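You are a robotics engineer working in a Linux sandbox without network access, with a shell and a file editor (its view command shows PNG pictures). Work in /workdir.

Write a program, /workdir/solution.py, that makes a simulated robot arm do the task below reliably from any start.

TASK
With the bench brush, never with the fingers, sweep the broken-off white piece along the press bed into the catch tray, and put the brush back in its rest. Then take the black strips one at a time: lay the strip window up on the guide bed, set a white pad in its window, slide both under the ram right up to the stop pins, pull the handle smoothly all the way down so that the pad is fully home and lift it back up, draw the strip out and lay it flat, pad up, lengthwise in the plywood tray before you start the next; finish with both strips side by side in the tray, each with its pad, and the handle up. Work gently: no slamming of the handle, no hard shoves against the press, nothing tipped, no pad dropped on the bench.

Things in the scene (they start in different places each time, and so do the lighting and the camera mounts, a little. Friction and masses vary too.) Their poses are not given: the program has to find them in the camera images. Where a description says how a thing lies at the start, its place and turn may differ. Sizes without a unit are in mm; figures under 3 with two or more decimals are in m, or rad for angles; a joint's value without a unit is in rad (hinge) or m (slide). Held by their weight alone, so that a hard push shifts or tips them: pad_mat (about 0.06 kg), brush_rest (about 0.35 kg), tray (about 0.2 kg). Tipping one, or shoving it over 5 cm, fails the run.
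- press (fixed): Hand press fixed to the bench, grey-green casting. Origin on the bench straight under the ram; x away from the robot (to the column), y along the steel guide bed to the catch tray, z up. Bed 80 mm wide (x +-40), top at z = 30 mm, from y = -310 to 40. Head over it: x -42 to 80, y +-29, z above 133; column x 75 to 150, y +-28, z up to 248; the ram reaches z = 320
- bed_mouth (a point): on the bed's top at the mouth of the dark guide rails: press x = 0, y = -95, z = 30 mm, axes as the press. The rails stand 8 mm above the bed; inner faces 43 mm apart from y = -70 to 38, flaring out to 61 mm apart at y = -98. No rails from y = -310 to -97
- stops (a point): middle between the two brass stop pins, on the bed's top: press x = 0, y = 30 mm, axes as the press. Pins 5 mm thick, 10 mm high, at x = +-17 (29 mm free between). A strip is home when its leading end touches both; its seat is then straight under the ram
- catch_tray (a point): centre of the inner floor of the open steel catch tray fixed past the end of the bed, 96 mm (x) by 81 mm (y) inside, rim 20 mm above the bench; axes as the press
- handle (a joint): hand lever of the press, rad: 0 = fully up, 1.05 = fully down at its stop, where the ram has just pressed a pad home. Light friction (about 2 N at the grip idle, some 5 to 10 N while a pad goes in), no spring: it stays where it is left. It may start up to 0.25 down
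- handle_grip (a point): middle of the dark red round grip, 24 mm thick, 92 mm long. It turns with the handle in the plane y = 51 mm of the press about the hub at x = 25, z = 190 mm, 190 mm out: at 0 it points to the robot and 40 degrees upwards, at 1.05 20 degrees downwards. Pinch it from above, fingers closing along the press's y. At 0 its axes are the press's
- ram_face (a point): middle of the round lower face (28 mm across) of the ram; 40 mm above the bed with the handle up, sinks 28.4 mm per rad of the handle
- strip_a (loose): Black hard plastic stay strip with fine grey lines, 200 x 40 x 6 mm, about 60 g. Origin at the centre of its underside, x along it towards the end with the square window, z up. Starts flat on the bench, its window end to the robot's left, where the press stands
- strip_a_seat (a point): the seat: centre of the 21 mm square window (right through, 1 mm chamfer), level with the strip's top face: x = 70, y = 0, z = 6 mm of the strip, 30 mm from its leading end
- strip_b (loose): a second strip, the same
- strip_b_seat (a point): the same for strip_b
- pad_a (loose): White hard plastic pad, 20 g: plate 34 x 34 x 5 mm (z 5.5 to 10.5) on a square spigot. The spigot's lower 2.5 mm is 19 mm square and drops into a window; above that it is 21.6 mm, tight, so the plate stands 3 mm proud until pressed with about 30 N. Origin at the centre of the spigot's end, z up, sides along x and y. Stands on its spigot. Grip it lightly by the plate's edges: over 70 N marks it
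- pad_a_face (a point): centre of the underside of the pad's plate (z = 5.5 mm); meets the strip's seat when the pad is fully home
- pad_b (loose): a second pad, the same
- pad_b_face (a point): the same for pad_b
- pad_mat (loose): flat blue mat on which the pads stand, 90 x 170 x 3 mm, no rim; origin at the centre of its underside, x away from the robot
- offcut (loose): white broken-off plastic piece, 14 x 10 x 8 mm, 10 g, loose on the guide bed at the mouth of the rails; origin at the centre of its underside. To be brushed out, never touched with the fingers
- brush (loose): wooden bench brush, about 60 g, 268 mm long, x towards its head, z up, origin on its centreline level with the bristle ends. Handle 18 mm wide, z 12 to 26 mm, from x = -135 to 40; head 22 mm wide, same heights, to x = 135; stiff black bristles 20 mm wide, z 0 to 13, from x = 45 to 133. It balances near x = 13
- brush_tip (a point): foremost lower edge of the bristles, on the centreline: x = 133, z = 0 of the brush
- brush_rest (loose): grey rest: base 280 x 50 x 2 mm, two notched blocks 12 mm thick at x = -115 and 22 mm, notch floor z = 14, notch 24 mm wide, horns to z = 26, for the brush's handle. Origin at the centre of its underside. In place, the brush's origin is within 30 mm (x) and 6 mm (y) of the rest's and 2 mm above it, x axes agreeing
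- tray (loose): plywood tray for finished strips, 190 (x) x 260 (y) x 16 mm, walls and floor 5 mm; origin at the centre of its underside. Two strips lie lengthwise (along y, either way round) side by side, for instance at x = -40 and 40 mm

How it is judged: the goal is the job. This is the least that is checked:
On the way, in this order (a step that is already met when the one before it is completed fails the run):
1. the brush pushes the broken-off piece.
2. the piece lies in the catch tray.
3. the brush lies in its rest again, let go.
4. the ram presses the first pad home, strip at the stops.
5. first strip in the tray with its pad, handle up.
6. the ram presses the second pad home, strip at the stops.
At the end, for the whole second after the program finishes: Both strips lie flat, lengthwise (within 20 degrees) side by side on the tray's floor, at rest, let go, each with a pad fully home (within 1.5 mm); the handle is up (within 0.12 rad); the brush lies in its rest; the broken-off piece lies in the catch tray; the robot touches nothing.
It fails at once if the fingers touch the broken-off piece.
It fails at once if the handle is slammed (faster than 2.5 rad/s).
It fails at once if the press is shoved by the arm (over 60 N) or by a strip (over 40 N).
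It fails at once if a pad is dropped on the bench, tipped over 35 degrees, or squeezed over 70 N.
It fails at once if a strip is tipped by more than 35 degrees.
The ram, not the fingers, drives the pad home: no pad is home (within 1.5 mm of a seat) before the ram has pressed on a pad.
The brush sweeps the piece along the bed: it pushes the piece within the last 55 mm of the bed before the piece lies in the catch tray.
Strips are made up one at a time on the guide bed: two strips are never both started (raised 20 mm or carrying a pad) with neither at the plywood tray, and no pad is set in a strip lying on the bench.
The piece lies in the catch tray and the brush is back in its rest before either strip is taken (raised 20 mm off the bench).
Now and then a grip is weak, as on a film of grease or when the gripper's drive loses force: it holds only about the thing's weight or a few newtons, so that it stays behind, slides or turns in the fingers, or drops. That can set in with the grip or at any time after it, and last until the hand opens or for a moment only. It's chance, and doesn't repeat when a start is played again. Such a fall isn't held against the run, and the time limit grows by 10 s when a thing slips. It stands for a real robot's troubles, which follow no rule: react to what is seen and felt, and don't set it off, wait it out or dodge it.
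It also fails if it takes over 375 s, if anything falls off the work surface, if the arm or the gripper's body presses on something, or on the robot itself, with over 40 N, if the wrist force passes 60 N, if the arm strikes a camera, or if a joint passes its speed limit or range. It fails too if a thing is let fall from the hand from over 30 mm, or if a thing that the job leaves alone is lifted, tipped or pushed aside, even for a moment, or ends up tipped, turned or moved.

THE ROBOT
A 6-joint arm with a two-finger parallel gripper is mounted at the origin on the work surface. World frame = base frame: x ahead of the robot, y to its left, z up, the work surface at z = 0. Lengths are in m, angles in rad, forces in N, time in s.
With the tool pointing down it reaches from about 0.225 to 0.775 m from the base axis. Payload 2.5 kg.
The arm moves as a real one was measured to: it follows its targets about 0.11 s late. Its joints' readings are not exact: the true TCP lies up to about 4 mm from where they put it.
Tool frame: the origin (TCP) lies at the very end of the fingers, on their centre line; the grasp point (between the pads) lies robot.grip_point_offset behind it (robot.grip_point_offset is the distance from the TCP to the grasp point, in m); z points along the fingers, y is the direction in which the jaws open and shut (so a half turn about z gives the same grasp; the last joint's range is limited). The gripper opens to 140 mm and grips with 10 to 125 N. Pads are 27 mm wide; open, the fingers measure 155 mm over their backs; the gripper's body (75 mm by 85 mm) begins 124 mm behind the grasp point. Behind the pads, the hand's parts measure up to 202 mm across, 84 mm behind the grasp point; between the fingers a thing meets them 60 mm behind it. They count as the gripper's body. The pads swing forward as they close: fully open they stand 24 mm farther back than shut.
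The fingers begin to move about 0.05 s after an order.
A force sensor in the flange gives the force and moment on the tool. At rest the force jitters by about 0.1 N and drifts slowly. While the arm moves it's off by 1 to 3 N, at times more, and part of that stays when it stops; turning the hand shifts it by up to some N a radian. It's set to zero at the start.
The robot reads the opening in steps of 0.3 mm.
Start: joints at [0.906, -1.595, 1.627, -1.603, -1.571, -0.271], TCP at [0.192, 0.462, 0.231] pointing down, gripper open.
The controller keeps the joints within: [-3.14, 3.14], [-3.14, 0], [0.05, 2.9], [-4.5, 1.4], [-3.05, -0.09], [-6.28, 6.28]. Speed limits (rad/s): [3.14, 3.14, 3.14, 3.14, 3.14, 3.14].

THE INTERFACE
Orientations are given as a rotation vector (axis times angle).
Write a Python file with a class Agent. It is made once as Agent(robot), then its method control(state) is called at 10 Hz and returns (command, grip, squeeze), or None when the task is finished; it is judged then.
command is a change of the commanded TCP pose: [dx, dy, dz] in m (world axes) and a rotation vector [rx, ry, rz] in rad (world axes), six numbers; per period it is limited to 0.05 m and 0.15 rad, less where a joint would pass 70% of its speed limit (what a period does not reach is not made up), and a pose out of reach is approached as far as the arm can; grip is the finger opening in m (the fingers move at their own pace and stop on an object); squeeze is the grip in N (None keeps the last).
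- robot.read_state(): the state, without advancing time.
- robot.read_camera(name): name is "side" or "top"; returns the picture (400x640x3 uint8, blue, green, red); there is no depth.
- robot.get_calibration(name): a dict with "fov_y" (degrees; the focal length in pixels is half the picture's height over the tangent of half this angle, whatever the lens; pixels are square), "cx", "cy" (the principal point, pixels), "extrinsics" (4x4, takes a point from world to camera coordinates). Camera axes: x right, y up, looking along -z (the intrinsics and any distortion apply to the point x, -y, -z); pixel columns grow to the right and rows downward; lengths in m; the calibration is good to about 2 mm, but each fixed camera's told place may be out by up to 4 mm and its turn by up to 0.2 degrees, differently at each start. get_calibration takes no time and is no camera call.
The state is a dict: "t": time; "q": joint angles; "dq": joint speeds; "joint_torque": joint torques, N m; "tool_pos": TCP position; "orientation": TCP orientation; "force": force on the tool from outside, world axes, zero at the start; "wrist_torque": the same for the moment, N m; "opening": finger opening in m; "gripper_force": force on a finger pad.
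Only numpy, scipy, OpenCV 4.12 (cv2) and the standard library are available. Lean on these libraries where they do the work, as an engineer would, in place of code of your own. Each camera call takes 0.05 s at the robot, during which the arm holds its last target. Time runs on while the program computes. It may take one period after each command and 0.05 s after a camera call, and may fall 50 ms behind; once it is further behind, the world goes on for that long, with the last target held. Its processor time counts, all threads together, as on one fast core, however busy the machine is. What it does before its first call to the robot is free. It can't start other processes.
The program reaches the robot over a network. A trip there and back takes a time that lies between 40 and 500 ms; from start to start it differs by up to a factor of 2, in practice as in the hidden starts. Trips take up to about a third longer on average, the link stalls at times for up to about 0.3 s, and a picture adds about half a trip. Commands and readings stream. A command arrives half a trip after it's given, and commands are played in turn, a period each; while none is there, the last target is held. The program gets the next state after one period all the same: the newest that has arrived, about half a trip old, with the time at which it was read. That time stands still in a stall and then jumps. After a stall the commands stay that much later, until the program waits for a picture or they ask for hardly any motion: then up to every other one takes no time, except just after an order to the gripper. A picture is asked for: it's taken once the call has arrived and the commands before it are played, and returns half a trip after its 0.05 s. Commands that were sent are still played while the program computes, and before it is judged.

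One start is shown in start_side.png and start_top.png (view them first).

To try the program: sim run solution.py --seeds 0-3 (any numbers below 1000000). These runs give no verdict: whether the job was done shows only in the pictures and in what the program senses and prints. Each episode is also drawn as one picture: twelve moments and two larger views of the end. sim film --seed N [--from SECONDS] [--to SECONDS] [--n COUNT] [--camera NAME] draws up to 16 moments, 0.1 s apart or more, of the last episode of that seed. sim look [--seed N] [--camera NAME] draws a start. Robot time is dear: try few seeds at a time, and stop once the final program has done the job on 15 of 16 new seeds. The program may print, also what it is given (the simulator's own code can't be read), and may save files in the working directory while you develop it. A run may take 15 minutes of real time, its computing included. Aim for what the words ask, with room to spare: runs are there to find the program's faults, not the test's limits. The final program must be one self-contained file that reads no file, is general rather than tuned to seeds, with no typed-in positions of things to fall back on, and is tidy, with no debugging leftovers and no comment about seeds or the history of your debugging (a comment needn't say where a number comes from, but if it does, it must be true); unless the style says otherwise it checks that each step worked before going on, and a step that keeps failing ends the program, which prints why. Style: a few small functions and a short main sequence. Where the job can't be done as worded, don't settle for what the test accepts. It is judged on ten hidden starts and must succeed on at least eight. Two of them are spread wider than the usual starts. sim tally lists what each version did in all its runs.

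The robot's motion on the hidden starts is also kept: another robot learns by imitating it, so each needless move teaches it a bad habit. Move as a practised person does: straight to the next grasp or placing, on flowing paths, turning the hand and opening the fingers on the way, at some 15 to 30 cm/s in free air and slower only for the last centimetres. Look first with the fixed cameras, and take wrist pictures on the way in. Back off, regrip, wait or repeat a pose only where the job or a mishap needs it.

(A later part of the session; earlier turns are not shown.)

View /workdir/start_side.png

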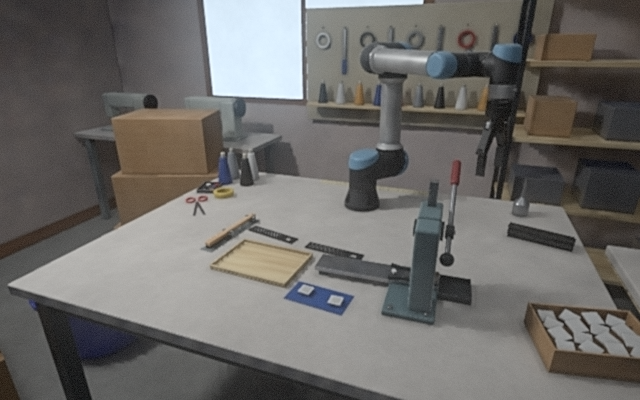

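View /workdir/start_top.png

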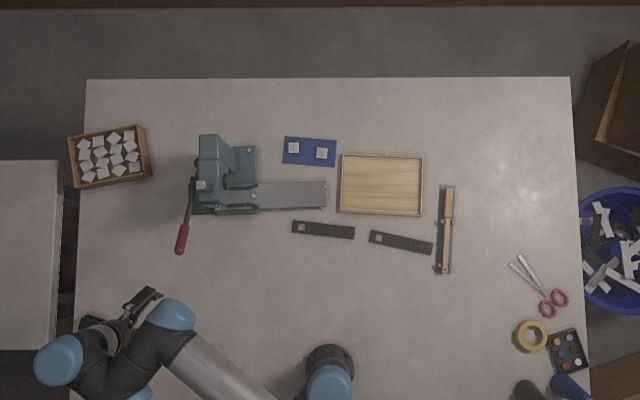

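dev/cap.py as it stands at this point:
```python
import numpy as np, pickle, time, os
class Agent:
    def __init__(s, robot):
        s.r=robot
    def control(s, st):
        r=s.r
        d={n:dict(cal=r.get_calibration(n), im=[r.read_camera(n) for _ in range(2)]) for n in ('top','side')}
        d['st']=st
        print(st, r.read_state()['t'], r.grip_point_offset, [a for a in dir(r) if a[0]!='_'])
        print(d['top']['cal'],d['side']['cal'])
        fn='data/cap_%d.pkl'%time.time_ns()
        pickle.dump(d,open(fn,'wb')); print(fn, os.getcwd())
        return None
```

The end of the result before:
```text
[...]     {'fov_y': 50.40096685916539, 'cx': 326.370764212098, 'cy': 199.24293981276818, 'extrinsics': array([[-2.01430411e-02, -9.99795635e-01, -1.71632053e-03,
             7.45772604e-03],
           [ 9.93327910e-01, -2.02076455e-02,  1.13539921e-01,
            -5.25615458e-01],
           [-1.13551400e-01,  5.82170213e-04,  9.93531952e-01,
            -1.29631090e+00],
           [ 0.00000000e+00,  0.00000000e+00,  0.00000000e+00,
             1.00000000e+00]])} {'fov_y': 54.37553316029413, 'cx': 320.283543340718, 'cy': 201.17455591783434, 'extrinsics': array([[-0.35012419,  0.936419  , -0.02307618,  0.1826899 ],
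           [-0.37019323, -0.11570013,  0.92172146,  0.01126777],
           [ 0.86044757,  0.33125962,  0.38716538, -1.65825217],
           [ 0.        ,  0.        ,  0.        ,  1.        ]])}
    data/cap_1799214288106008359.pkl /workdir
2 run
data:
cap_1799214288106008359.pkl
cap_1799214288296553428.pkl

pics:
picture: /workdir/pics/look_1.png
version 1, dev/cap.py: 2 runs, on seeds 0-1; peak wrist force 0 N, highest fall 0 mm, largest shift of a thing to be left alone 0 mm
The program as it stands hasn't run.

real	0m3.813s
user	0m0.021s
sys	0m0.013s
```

```bash
cd /workdir; rm data/*; sed -i '/print(st/d;/print(d/d' dev/cap.py; sim run dev/cap.py --seeds 0-23 > /tmp/cap.txt; python3 - <<'E'
import re,os,pickle,cv2,numpy as np
t=open('/tmp/cap.txt').read()
for s,f in re.findall(r'seed (\d+):.*?(data/cap_\d+.pkl)',t,re.S): os.rename(f,f'data/s{s}.pkl')
ims=[pickle.load(open(f'data/s{s}.pkl','rb'))['top']['im'][0][90:320,130:520] for s in range(24)]
for k in range(2):
    cv2.imwrite(f'/tmp/m{k}.png',cv2.resize(np.vstack([np.hstack(ims[k*12+i*3:k*12+i*3+3]) for i in range(4)]),None,fx=1.5,fy=1.5,interpolation=cv2.INTER_CUBIC))
E
grep ran /tmp/cap.txt
```

View /tmp/m0.png

View /tmp/m1.png

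```text
seed 0: ran (2.63 s)
seed 1: ran (2.27 s)
seed 2: ran (2.67 s)
seed 3: ran (2.7 s)
seed 4: ran (2.4 s)
seed 5: ran (2.81 s)
seed 6: ran (2.28 s)
seed 7: ran (2.18 s)
seed 8: ran (2.33 s)
seed 9: ran (2.65 s)
seed 10: ran (2.68 s)
seed 11: ran (2.41 s)
seed 12: ran (2.53 s)
seed 13: ran (2.38 s)
seed 14: ran (2.17 s)
seed 15: ran (2.29 s)
seed 16: ran (2.58 s)
seed 17: ran (2.38 s)
seed 18: ran (2.53 s)
seed 19: ran (2.32 s)
seed 20: ran (2.25 s)
seed 21: ran (2.23 s)
seed 22: ran (2.26 s)
seed 23: ran (2.34 s)
```

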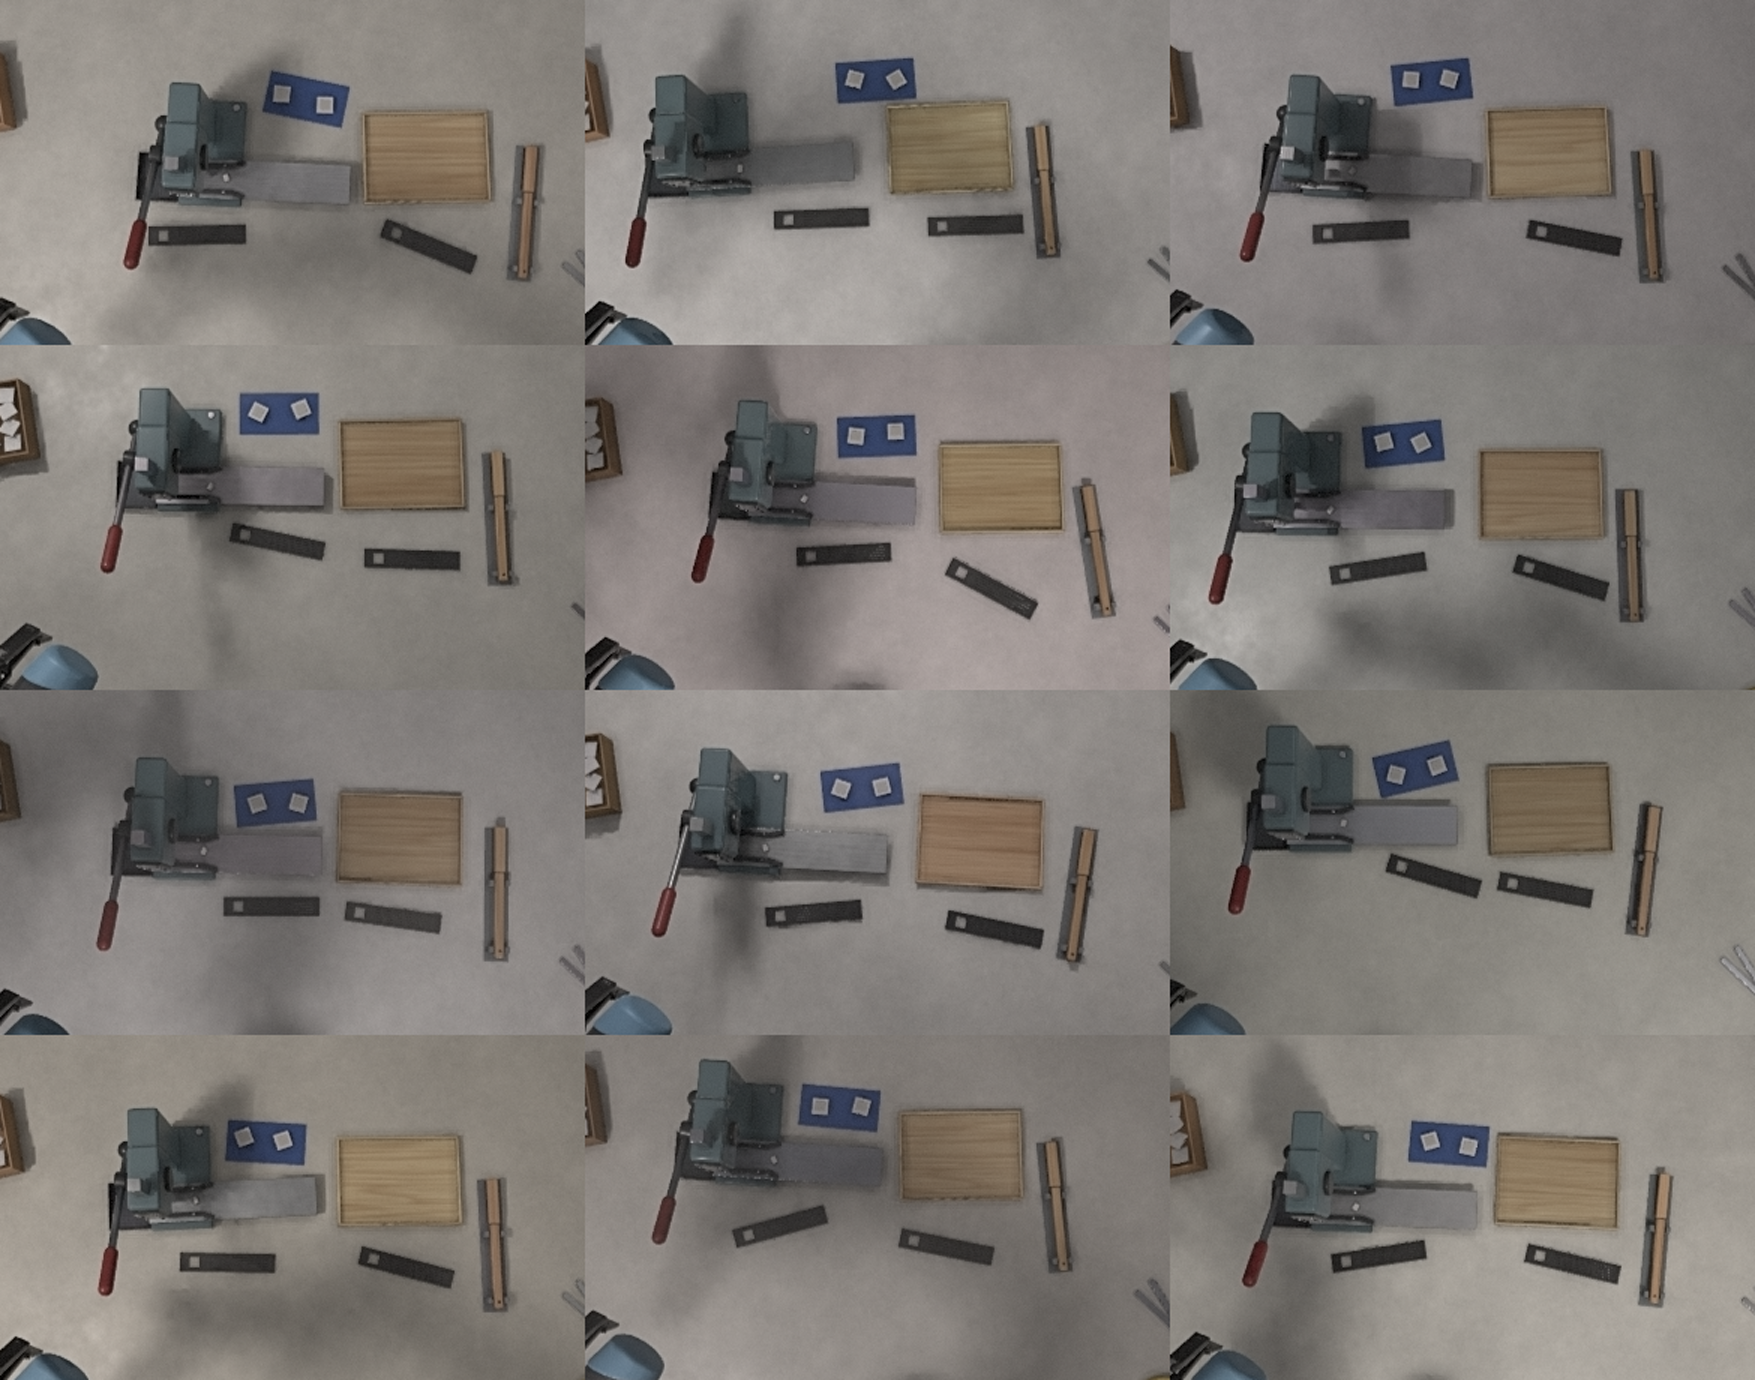

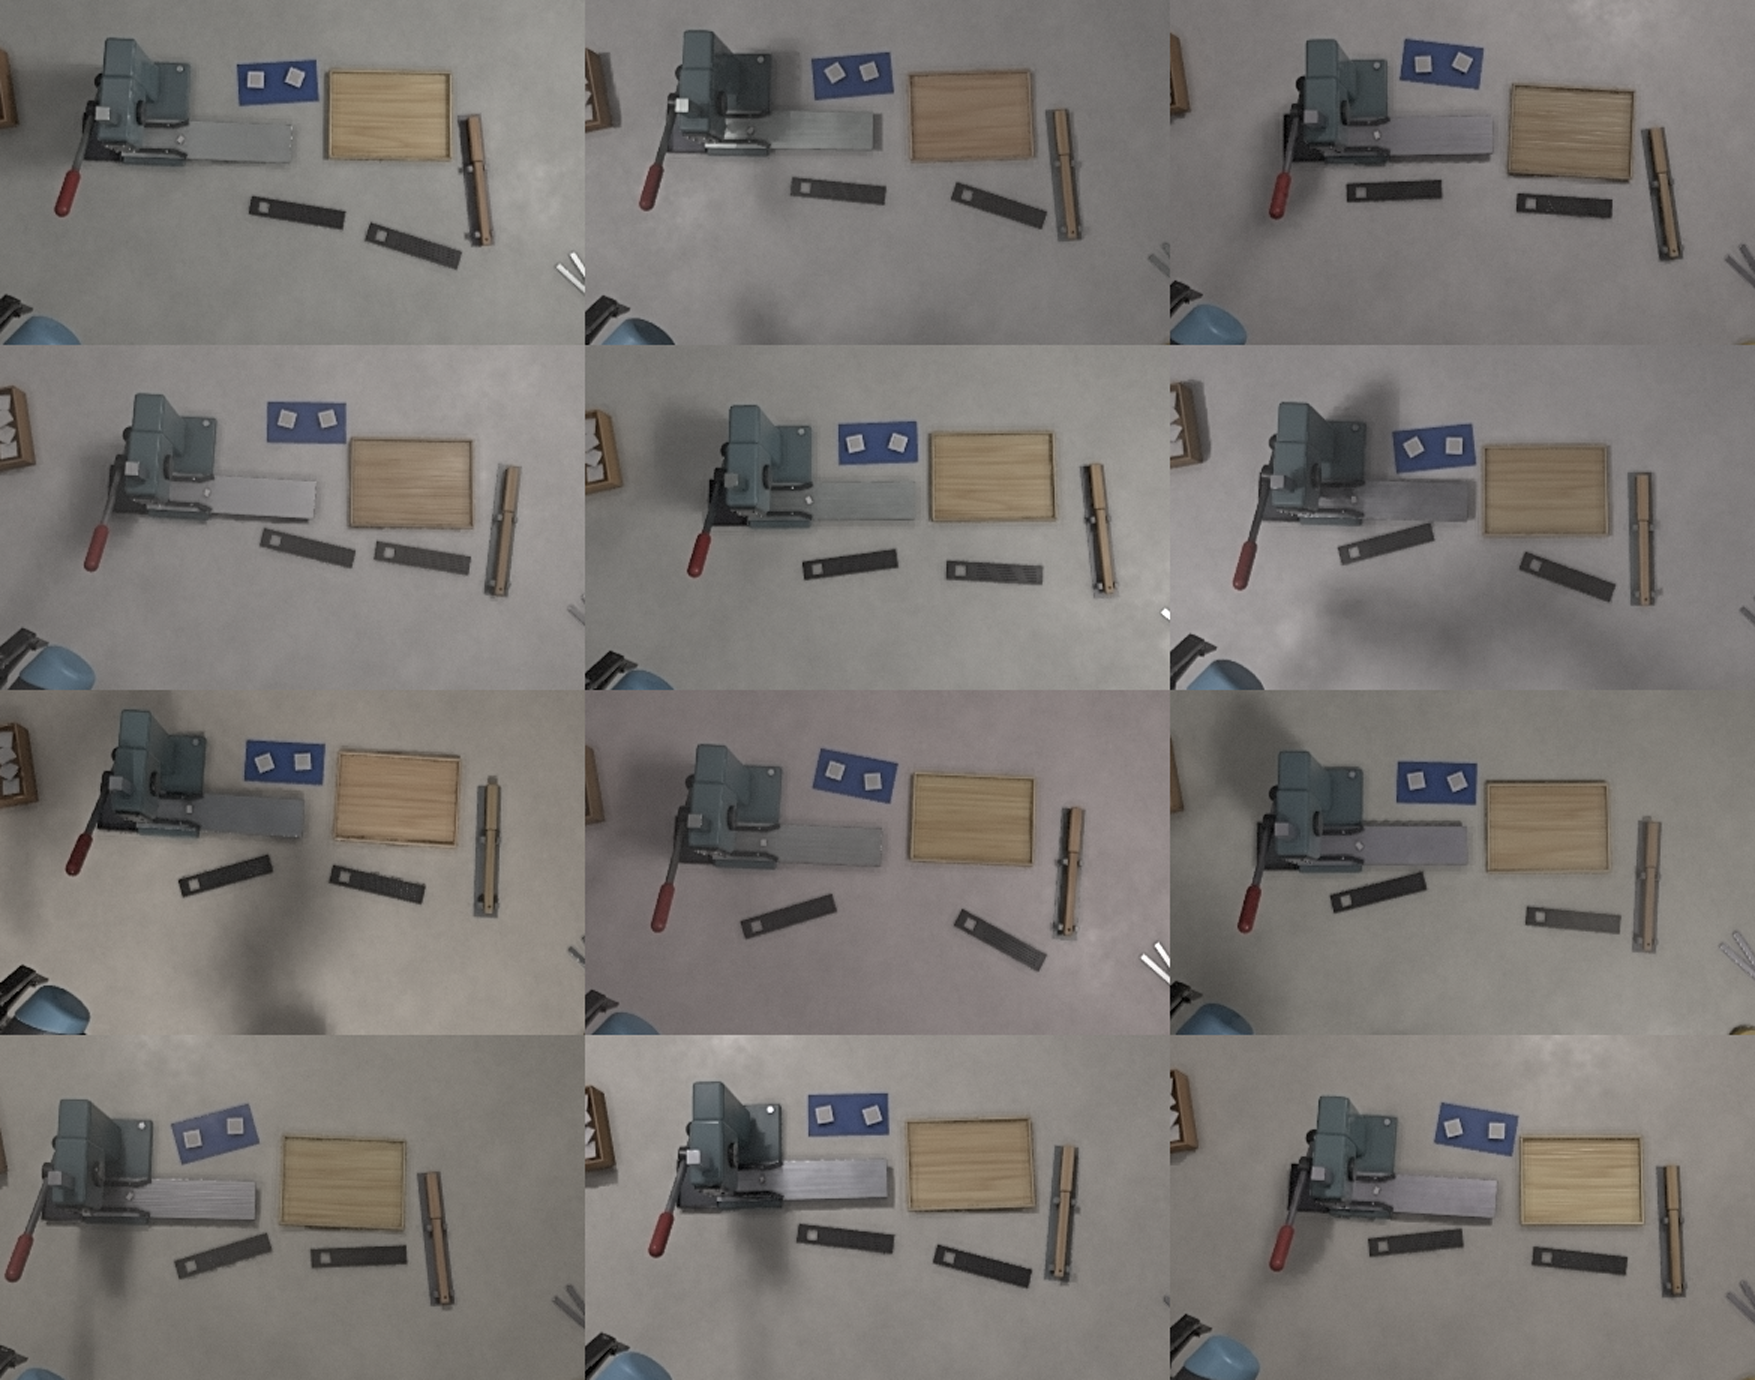

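```bash
cd /workdir; cat > dev/vis.py <<'E'
import numpy as np, cv2, pickle
from scipy.optimize import minimize
class Cam:
    def __init__(s,c):
        s.f=200/np.tan(np.radians(c['fov_y'])/2); s.c=np.array([c['cx'],c['cy']]); E=np.array(c['extrinsics']); s.R=E[:3,:3]; s.t=E[:3,3]; s.o=-s.R.T@s.t
    def px(s,p):
        q=p@s.R.T+s.t
        return s.c+s.f*q[...,:2]*[1,-1]/-q[...,2:]
    def world(s,uv,z):
        d=(np.asarray(uv,float)-s.c)/s.f*[1,-1]
        d=np.concatenate([d,-np.ones(d.shape[:-1]+(1,))],-1)@s.R
        return s.o+d*((z-s.o[2])/d[...,2:])
def place(pose,p):
    c,s=np.cos(pose[2]),np.sin(pose[2]); p=np.asarray(p,float)
    return p@np.array([[c,s,0],[-s,c,0],[0,0,1]])+[pose[0],pose[1],0]
def load(s):
    d=pickle.load(open(f'data/s{s}.pkl','rb'))
    return {n:(Cam(d[n]['cal']),np.mean(d[n]['im'],0).astype(np.float32)) for n in('top','side')}
def ortho(cam,im,pose,xr,yr,z,res=.0005):
    X,Y=np.meshgrid(np.arange(xr[1],xr[0],-res),np.arange(yr[1],yr[0],-res),indexing='ij')
    uv=cam.px(place(pose,np.stack([X,Y,0*X+z],-1))).astype(np.float32)
    return cv2.remap(im,uv[...,0],uv[...,1],cv2.INTER_CUBIC)
E
cat > dev/p1.py <<'E'
import sys; sys.path.insert(0,'dev')
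from vis import *
def teal(im):
    b,g,r=cv2.split(cv2.GaussianBlur(im,(0,0),1)); return (g-r)/(g+r+10)
out=[]
for s in [0,7,15,16]:
    cam,im=load(s)['top']; print(cam.o, load(s)['side'][0].o)
    out.append(ortho(cam,im,(0,0,0),(.3,.8),(-.05,.5),.03,.0007))
cv2.imwrite('/tmp/a.png',np.vstack([np.hstack(out[:2]),np.hstack(out[2:])])*1.4)
E
python3 dev/p1.py
```

View /tmp/a.png

```text
[ 0.39009328 -0.01222815  1.32497005] [1.49546356 0.36500456 0.62166988]
[ 0.37235991 -0.01078066  1.33111586] [1.47751225 0.35963109 0.64088529]
[0.38034352 0.00243809 1.35140095] [1.49038912 0.37547834 0.65133941]
[ 0.38639905 -0.02443273  1.34865398] [1.51281868 0.3545637  0.62609311]
[ WARN:0@0.716] global loadsave.cpp:1063 imwrite_ Unsupported depth image for selected encoder is fallbacked to CV_8U.
```

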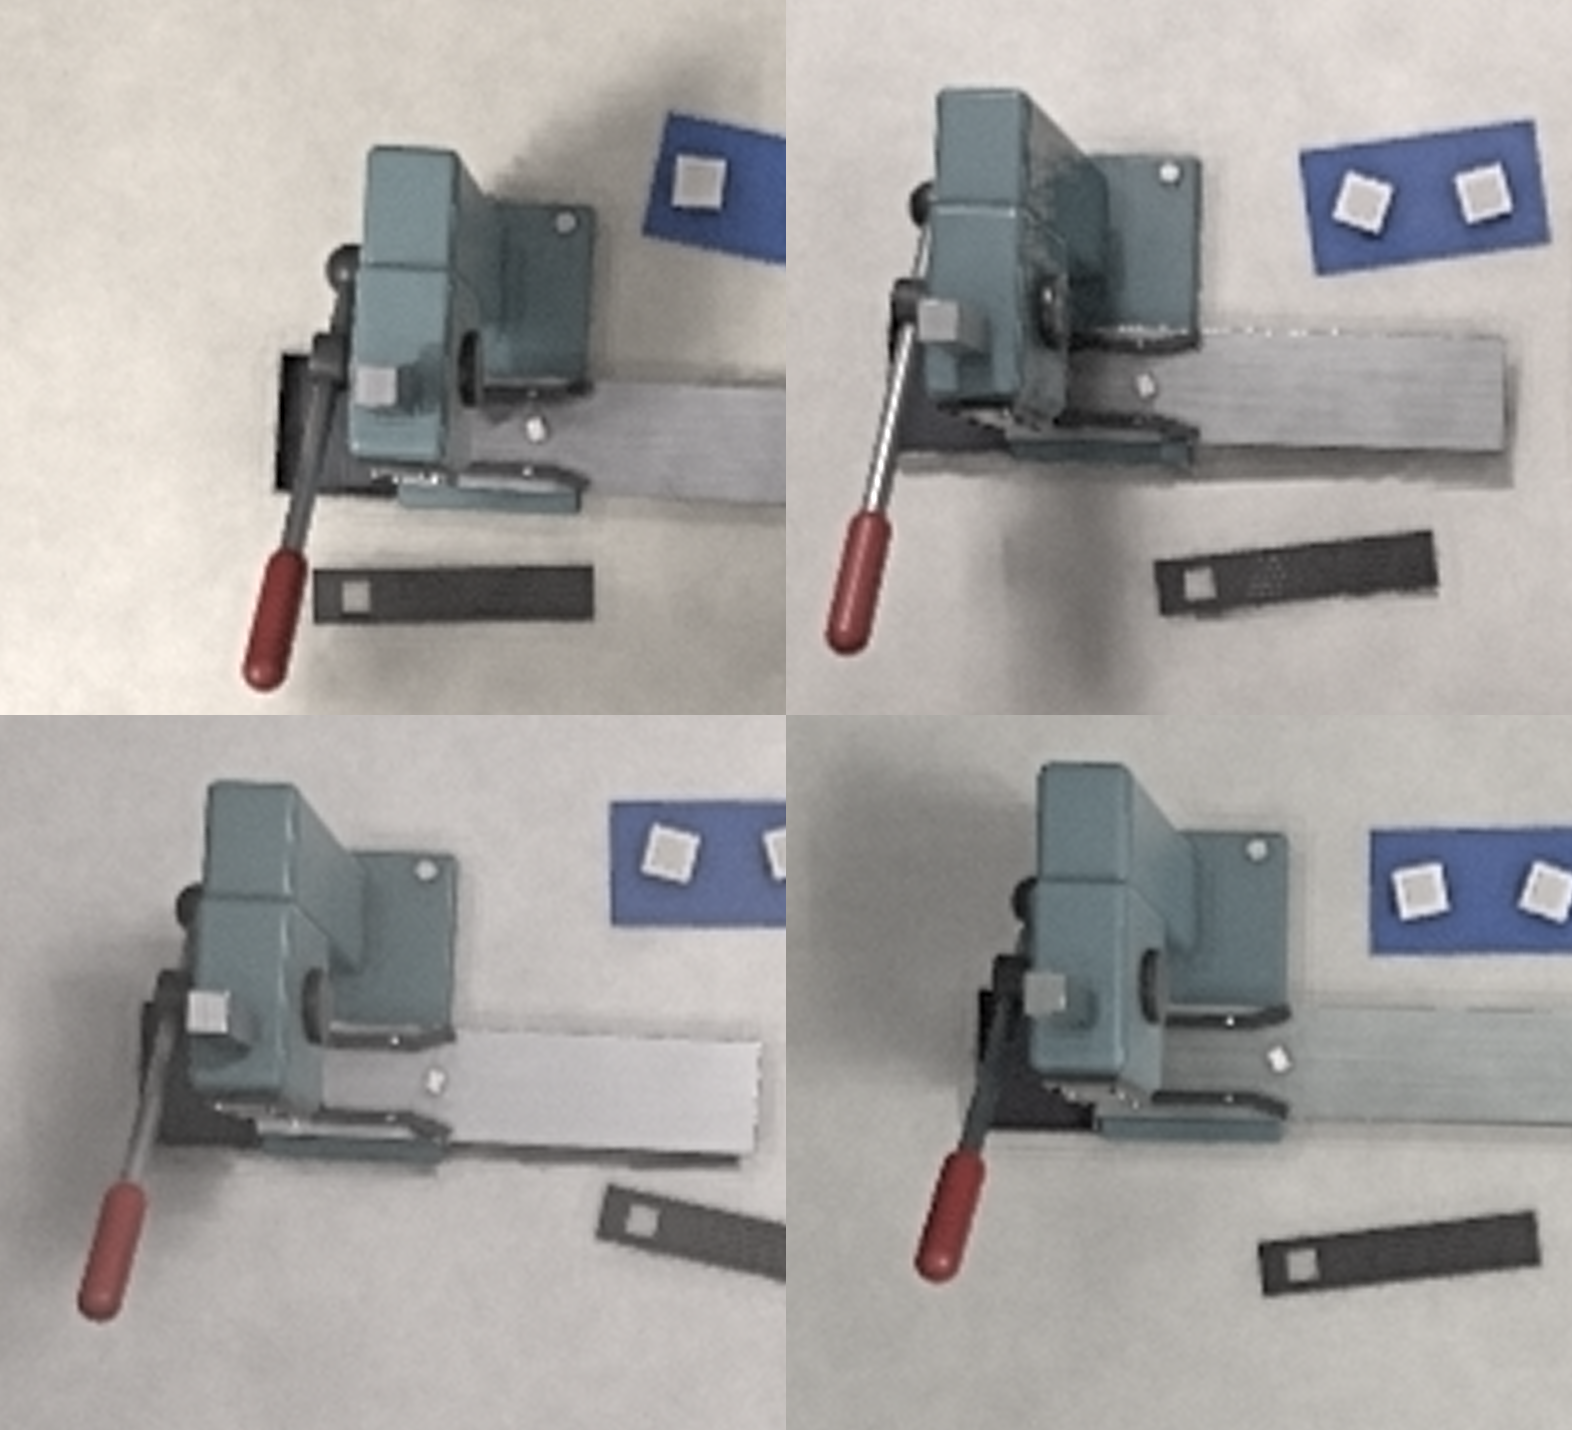

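```bash
cd /workdir; cat >> dev/vis.py <<'E'
def edges(*lines,step=.004):
    P=[];D=[];I=[]
    for l in lines:
        l=np.array(l,float)/1000
        for a,b in zip(l[:-1],l[1:]):
            n=max(3,int(np.linalg.norm(b-a)/step)); t=(np.arange(n)+.5)/n
            P.append(a+t[:,None]*(b-a)); D.append(np.tile((b-a)/np.linalg.norm(b-a)*.001,(n,1))); I+= [len(P)-1]*n
    I=np.array(I); return np.vstack(P),np.vstack(D),(I[None]==np.arange(len(P))[:,None]).astype(np.float32)
def grad(im,s):
    g=cv2.GaussianBlur(np.log(im.mean(2)+20),(0,0),s)
    return np.dstack([cv2.Sobel(g,cv2.CV_32F,1,0,ksize=1),cv2.Sobel(g,cv2.CV_32F,0,1,ksize=1)])
def score(cam,G,m,pose):
    P,D,S=m; a=cam.px(place(pose,P)); d=cam.px(place(pose,P+D))-a; d/=np.linalg.norm(d,axis=1)[:,None]
    g=cv2.remap(G,a[None].astype(np.float32),None,cv2.INTER_CUBIC)[0]
    n=S.sum(1); v=np.abs(S@(g[:,0]*d[:,1]-g[:,1]*d[:,0]))/n
    return n@np.sqrt(v+.02)/n.sum()
def fit(cam,G,m,p0,st=(.003,.003,.02)):
    r=minimize(lambda p:-score(cam,G,m,p),p0,method='Nelder-Mead',options=dict(initial_simplex=np.vstack([p0,p0+np.diag(st)]),xatol=1e-4,fatol=1e-3))
    return r.x,-r.fun
E
cat > dev/p2.py <<'E'
import sys; sys.path.insert(0,'dev')
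from vis import *
import itertools
M=edges([(40,-100,30),(40,-310,30),(-40,-310,30),(-40,-100,30)],[(21.5,-25,30),(21.5,-70,30),(30.5,-98,30)],[(-21.5,-25,38),(-21.5,-70,38),(-30.5,-98,38)],
 [(80,28,246),(150,28,246),(150,-28,246)],[(-42,29,246),(80,29,246)])
poses=[];acc={}
for s in range(24):
    L=load(s);cam,im=L['top']
    b,g,r=cv2.split(cv2.GaussianBlur(im,(0,0),1.5)); t=(g-r)/(g+r+10); t-=np.median(t[100:300,150:500])
    n,lab,st,ce=cv2.connectedComponentsWithStats((t>.04).astype(np.uint8))
    k=max((i for i in range(1,n) if 100<ce[i][1]<250 and 150<ce[i][0]<260),key=lambda i:st[i,4])
    c=cam.world(ce[k],.12)
    G=grad(im,1.5)
    c0=np.array([c[0]-.07,c[1]+.012,0])
    best=sorted((c0+d for d in itertools.product(np.arange(-.03,.031,.005),np.arange(-.03,.031,.005),np.arange(-.08,.081,.02))),key=lambda p:-score(cam,G,M,p))[0]
    p,v=fit(cam,grad(im,.7),M,best); poses.append(p); print(s,p.round(4),(c[:2]-p[:2]).round(3),round(v,3))
    for z in(.014,.034,.246): acc.setdefault(z,[]).append(ortho(cam,im,p,(-.08,.18),(-.33,.14),z,.0004))
np.save('data/press.npy',poses)
def grid(a):
    a=np.clip(a*1.5,0,255).astype(np.uint8)
    for x in range(-60,180,20): cv2.putText(a,'- %d'%x,(0,int((180-x)/.4)+4),0,.4,(0,0,255))
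    for y in range(-320,140,20): cv2.putText(a,'%d'%y,(int((140-y)/.4),12),0,.35,(0,0,255)); a[:20,int((140-y)/.4)]=255
    return a
cv2.imwrite('/tmp/a.png',np.vstack([grid(np.mean(v,0)) for v in acc.values()]))
E
python3 dev/p2.py
```

View /tmp/a.png

```text
Traceback (most recent call last):
  File "/workdir/dev/p2.py", line 11, in <module>
    k=max((i for i in range(1,n) if 100<ce[i][1]<250 and 150<ce[i][0]<260),key=lambda i:st[i,4])
ValueError: max() iterable argument is empty
```

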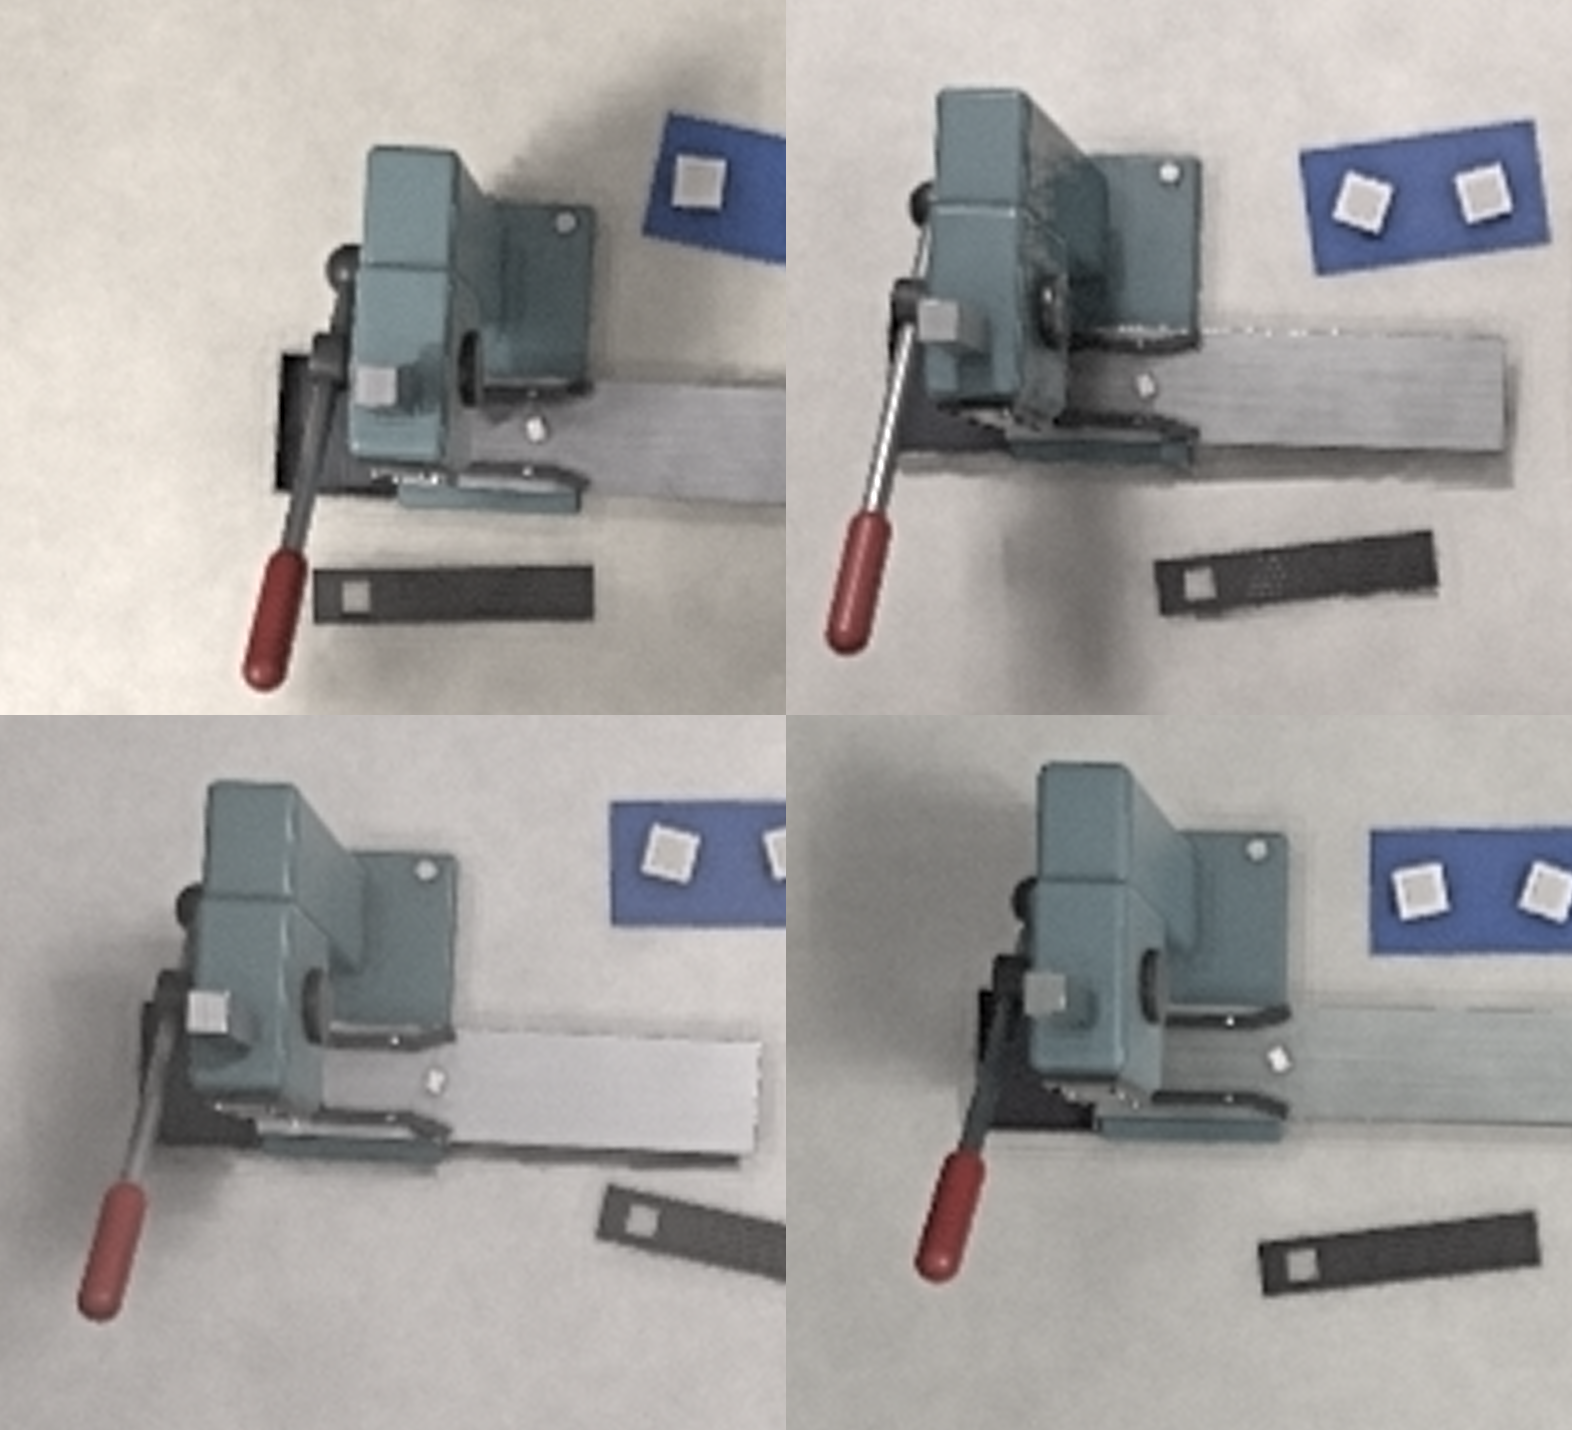

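```bash
cd /workdir; sed -i 's/150<ce\[i\]\[0\]<260/150<ce[i][0]<290/; s/key=lambda i:st\[i,4\])/key=lambda i:st[i,4])/; s/t>.04/(t>.04)\&(b<1.2*g)/' dev/p2.py; python3 dev/p2.py
```

View /tmp/a.png

```text
0 [ 0.4991  0.1824 -0.0622] [ 0.077 -0.014] 0.442
1 [ 0.4832  0.3791 -0.0376] [ 0.114 -0.022] 0.412
2 [ 0.5117  0.2788 -0.0335] [ 0.078 -0.013] 0.435
3 [0.5506 0.2645 0.007 ] [ 0.077 -0.009] 0.505
4 [ 0.5525  0.2398 -0.0501] [ 0.076 -0.012] 0.416
5 [ 0.52    0.3346 -0.017 ] [ 0.08  -0.007] 0.421
6 [ 0.5273  0.2372 -0.0159] [ 0.085 -0.011] 0.347
7 [ 0.5301  0.302  -0.0098] [ 0.079 -0.005] 0.452
8 [0.5733 0.3013 0.0307] [ 0.079 -0.005] 0.43
9 [0.5304 0.2553 0.0556] [ 0.08  -0.007] 0.427
10 [ 0.5757  0.2844 -0.0202] [ 0.08  -0.007] 0.353
11 [ 0.5151  0.2922 -0.0501] [ 0.078 -0.012] 0.455
12 [ 0.5767  0.2983 -0.0198] [ 0.08  -0.008] 0.42
13 [ 0.5956  0.3215 -0.0459] [ 0.081 -0.005] 0.381
14 [0.5486 0.2372 0.049 ] [ 0.081 -0.005] 0.498
15 [ 0.5457  0.2785 -0.0461] [ 0.082 -0.013] 0.498
16 [0.5577 0.2409 0.0023] [ 0.078 -0.008] 0.409
17 [ 0.5252  0.3163 -0.0154] [ 0.082 -0.006] 0.389
18 [ 0.589   0.3227 -0.0584] [ 0.074 -0.033] 0.352
19 [ 0.5581  0.2888 -0.0528] [ 0.075 -0.011] 0.376
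20 [ 0.5256  0.2774 -0.0024] [ 0.08  -0.009] 0.451
21 [ 0.5485  0.3838 -0.0359] [0.081 0.016] 0.407
22 [0.5613 0.3007 0.015 ] [ 0.075 -0.001] 0.511
23 [ 0.5188  0.2342 -0.041 ] [ 0.079 -0.014] 0.526
```

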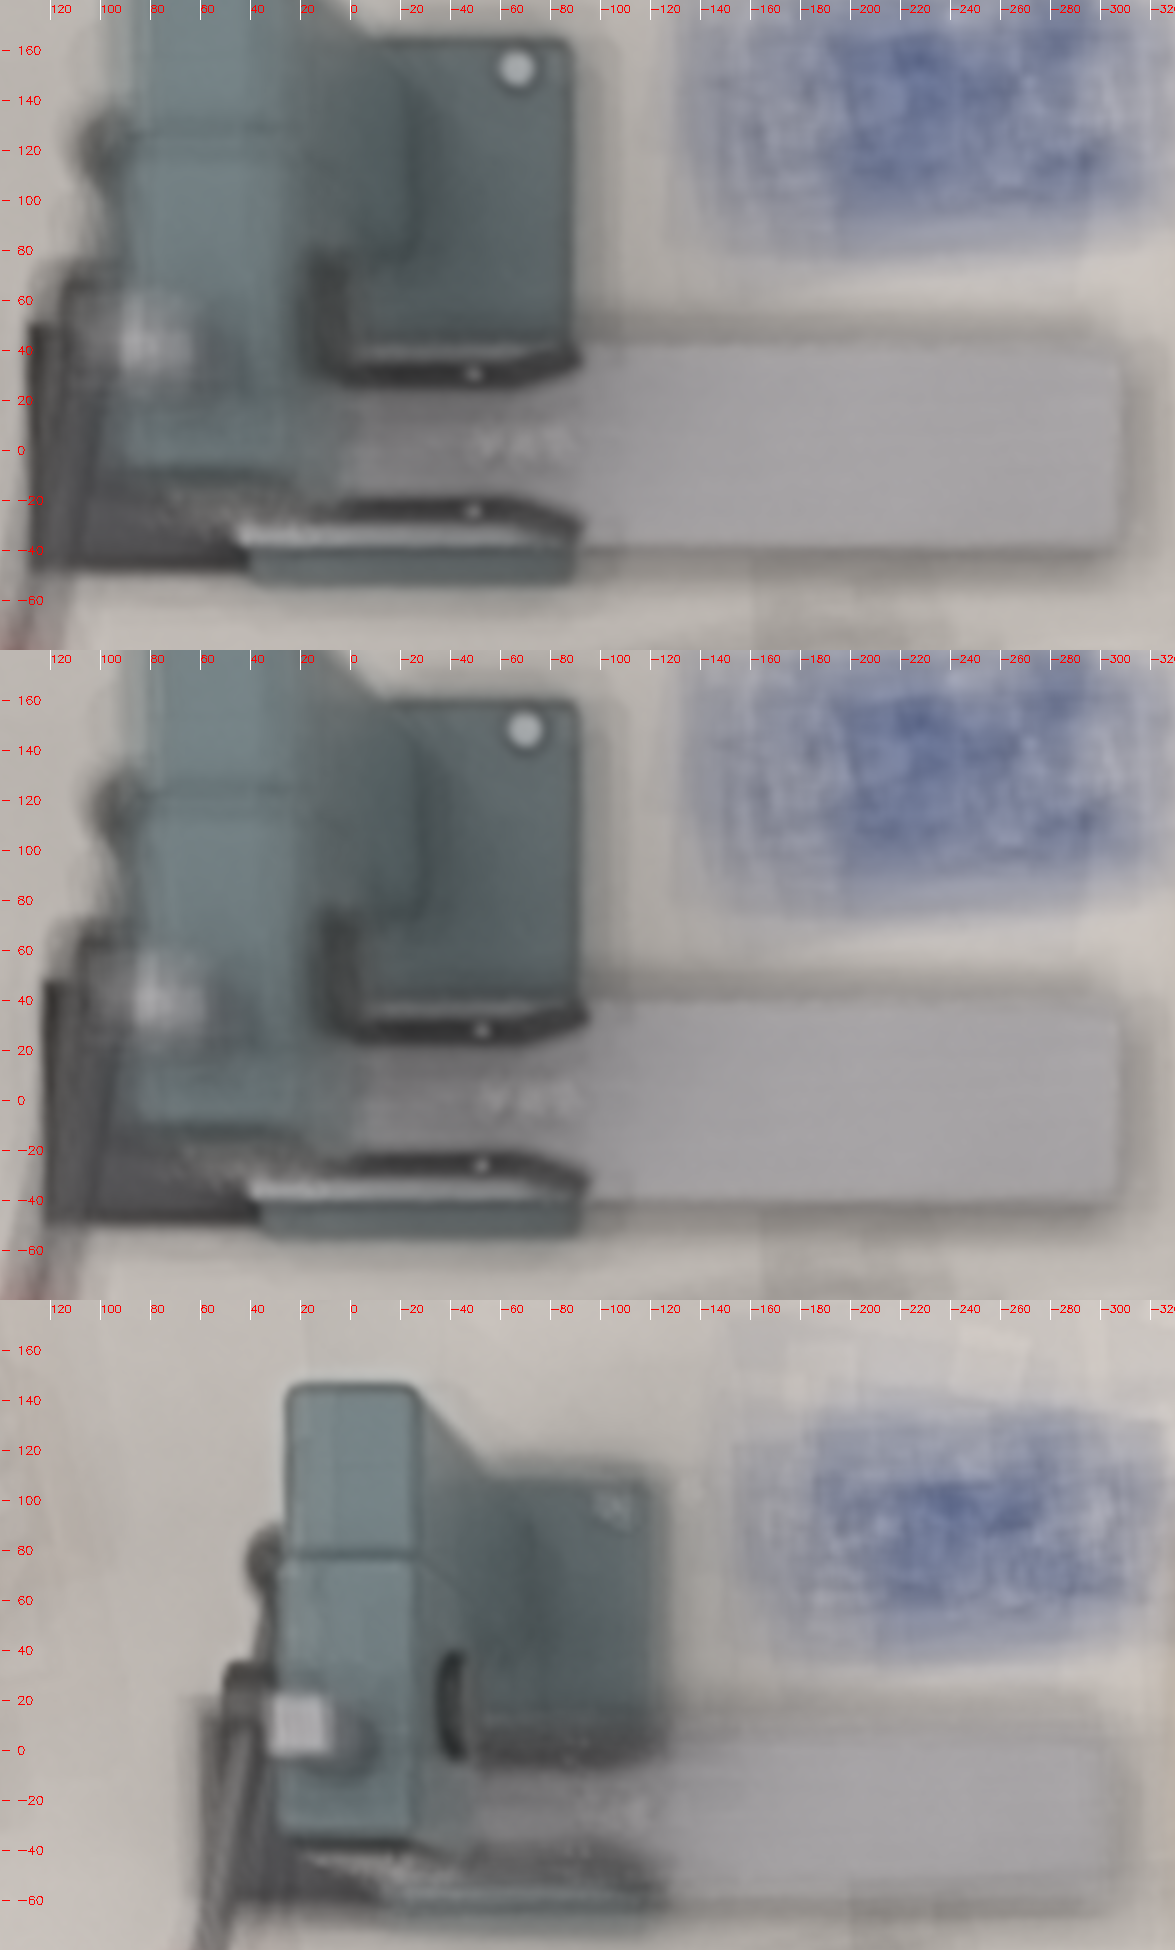

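```bash
cd /workdir; cat > dev/p3.py <<'E'
import sys; sys.path.insert(0,'dev')
from vis import *
L=[[(40,-105,30),(40,-205,30)],[(40,-205,30),(40,-305,30)],[(36,-310,30),(-36,-310,30)],[(-40,-305,30),(-40,-205,30)],[(-40,-205,30),(-40,-105,30)],
[(21.5,-15,30),(21.5,-68,30)],[(21.5,-70,30),(29.5,-95,30)],[(-21.5,-15,38),(-21.5,-68,38)],[(-21.5,-70,38),(-29.5,-95,38)],[(-31,-15,30),(-31,-68,30)],
[(165,-25,14),(165,-85,14)],[(160,-90,8),(50,-90,8)],[(-55,35,6),(-55,-85,6)],[(-50,50,10),(-50,100,10)],[(-40,35,30),(-40,-70,30)],
[(146.5,22,246),(146.5,-22,246)],[(142,26,246),(95,26,246)],[(10,28,246),(-35,28,246)],[(150,-28,230),(150,-28,70)]]
poses=np.load('data/press.npy'); poses[1,:2]+=[.035,-.015];poses[18,:2]+=[-.005,-.025];poses[21,:2]+=[0,.024]
D=[load(s)['top'] for s in range(24)]
import itertools
def offs(cam,G,l,pose):
    P,Dd,S=edges(l); a=cam.px(place(pose,P)); d=cam.px(place(pose,P+Dd))-a; k=np.linalg.norm(d,axis=1).mean(); d/=np.linalg.norm(d,axis=1)[:,None]
    n=np.c_[d[:,1],-d[:,0]]; o=np.arange(-1.3,1.31,.05)
    g=cv2.remap(G,(a[None]+o[:,None,None]*n).astype(np.float32),None,cv2.INTER_CUBIC)
    v=(g*n).sum(2).mean(1); i=np.argmax(abs(v)); return o[i]/k,v[i]
M=edges(*L);R=[]
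for s,(cam,im) in enumerate(D):
    G=grad(im,1.3)
    p=max((poses[s]+d for d in itertools.product(np.arange(-.012,.013,.004),np.arange(-.012,.013,.004),np.arange(-.06,.061,.02))),key=lambda p:score(cam,G,M,p))
    G=grad(im,.7); p,v=fit(cam,G,M,p); poses[s]=p; R.append([offs(cam,G,l,p) for l in L]); print(s,p.round(4),round(v,3))
R=np.array(R)
for i,l in enumerate(L): print(l,'off %.2f sd %.2f'%(np.median(R[:,i,0]),R[:,i,0].std()),'g',np.percentile(R[:,i,1],[0,20,50,80,100]).round(2))
np.save('data/press2.npy',poses)
# straightness of bench edge
cam,im=D[3]; G=grad(im,.8)[...,1]
xs=np.arange(110,560,30); ys=[]
for x in xs:
    c=G[50:110,x-4:x+5].mean(1); i=c.argmax(); ys.append(50+i+.5*(c[i-1]-c[i+1])/(c[i-1]-2*c[i]+c[i+1]))
print((ys-np.polyval(np.polyfit(xs,ys,1),xs)).round(2))
for cam,im in D[:6]:
    G=grad(im,.8)[...,1];ys=[]
    for x in xs:
        c=G[50:110,x-4:x+5].mean(1); i=c.argmax(); ys.append(50+i+.5*(c[i-1]-c[i+1])/(c[i-1]-2*c[i]+c[i+1]))
    print(cam.world(np.c_[xs,ys],0)[::3,0].round(4))
E
python3 dev/p3.py
```

```text
0 [ 0.4992  0.1838 -0.0457] 0.48
1 [0.5205 0.3638 0.0484] 0.47
2 [ 0.5117  0.2813 -0.0333] 0.528
3 [0.5495 0.2688 0.0161] 0.562
4 [ 0.5545  0.241  -0.0578] 0.442
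5 [ 0.5213  0.3412 -0.0226] 0.526
6 [ 0.5282  0.2403 -0.0135] 0.398
7 [ 0.5315  0.3072 -0.0153] 0.495
8 [0.5736 0.3061 0.0295] 0.485
9 [0.5318 0.257  0.0436] 0.505
10 [ 0.5754  0.2867 -0.0148] 0.408
11 [ 0.5165  0.2928 -0.0561] 0.484
12 [ 0.5771  0.3046 -0.0254] 0.469
13 [ 0.5953  0.3232 -0.0118] 0.524
14 [0.5489 0.241  0.0469] 0.516
15 [ 0.5457  0.2806 -0.0448] 0.513
16 [ 5.586e-01  2.439e-01 -3.000e-04] 0.45
17 [0.5259 0.3205 0.0144] 0.462
18 [ 0.5885  0.305  -0.0445] 0.429
19 [ 0.5589  0.2898 -0.0249] 0.419
20 [ 0.5264  0.2792 -0.0045] 0.483
21 [ 0.5504  0.3926 -0.0412] 0.386
22 [0.5613 0.3075 0.0182] 0.531
23 [ 0.5188  0.2361 -0.0385] 0.527
[(40, -105, 30), (40, -205, 30)] off -0.39 sd 2.10 g [-0.26 -0.15 -0.08  0.05  0.12]
[(40, -205, 30), (40, -305, 30)] off 0.23 sd 1.69 g [-0.25 -0.14  0.05  0.08  0.3 ]
[(36, -310, 30), (-36, -310, 30)] off 1.66 sd 1.98 g [-0.25 -0.18 -0.04  0.07  0.12]
[(-40, -305, 30), (-40, -205, 30)] off 0.23 sd 1.61 g [-0.53 -0.38 -0.1   0.06  0.24]
[(-40, -205, 30), (-40, -105, 30)] off 0.39 sd 1.95 g [-0.48 -0.36 -0.06  0.09  0.11]
[(21.5, -15, 30), (21.5, -68, 30)] off 0.00 sd 1.00 g [-0.65 -0.41 -0.35 -0.22 -0.17]
[(21.5, -70, 30), (29.5, -95, 30)] off -0.47 sd 1.28 g [-0.52 -0.44 -0.39 -0.3   0.2 ]
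[(-21.5, -15, 38), (-21.5, -68, 38)] off 0.47 sd 0.79 g [0.17 0.32 0.39 0.48 0.89]
[(-21.5, -70, 38), (-29.5, -95, 38)] off 1.16 sd 1.09 g [0.25 0.3  0.38 0.47 0.63]
[(-31, -15, 30), (-31, -68, 30)] off -0.08 sd 0.85 g [-0.86 -0.47 -0.37 -0.32 -0.21]
[(165, -25, 14), (165, -85, 14)] off 0.64 sd 1.41 g [0.19 0.25 0.29 0.35 0.5 ]
[(160, -90, 8), (50, -90, 8)] off 2.34 sd 1.91 g [-0.29  0.17  0.24  0.29  0.4 ]
[(-55, 35, 6), (-55, -85, 6)] off 0.16 sd 1.11 g [-0.4  -0.3  -0.28 -0.24 -0.16]
[(-50, 50, 10), (-50, 100, 10)] off -1.09 sd 1.49 g [0.17 0.42 0.6  0.72 0.88]
[(-40, 35, 30), (-40, -70, 30)] off 0.15 sd 0.67 g [0.15 0.19 0.26 0.33 0.56]
[(146.5, 22, 246), (146.5, -22, 246)] off 0.52 sd 0.54 g [0.14 0.27 0.34 0.41 0.48]
[(142, 26, 246), (95, 26, 246)] off 2.88 sd 1.52 g [-0.48 -0.44 -0.31 -0.23 -0.  ]
[(10, 28, 246), (-35, 28, 246)] off -0.39 sd 1.51 g [-0.16  0.28  0.33  0.4   0.51]
[(150, -28, 230), (150, -28, 70)] off -6.83 sd 6.78 g [0.01 0.19 0.28 0.47 0.66]
[-0.1   0.02  0.08 -0.03  0.12 -0.08  0.09 -0.13  0.04 -0.06  0.04  0.02
 -0.05  0.09 -0.05]
[0.9337 0.9337 0.9332 0.9321 0.9312]
[0.9254 0.9257 0.925  0.9246 0.9244]
[0.9357 0.9359 0.9353 0.9353 0.9355]
[0.9302 0.9302 0.9299 0.9306 0.9307]
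[0.9269 0.9259 0.9248 0.9234 0.9226]
[0.9296 0.9286 0.9281 0.9267 0.9259]
```

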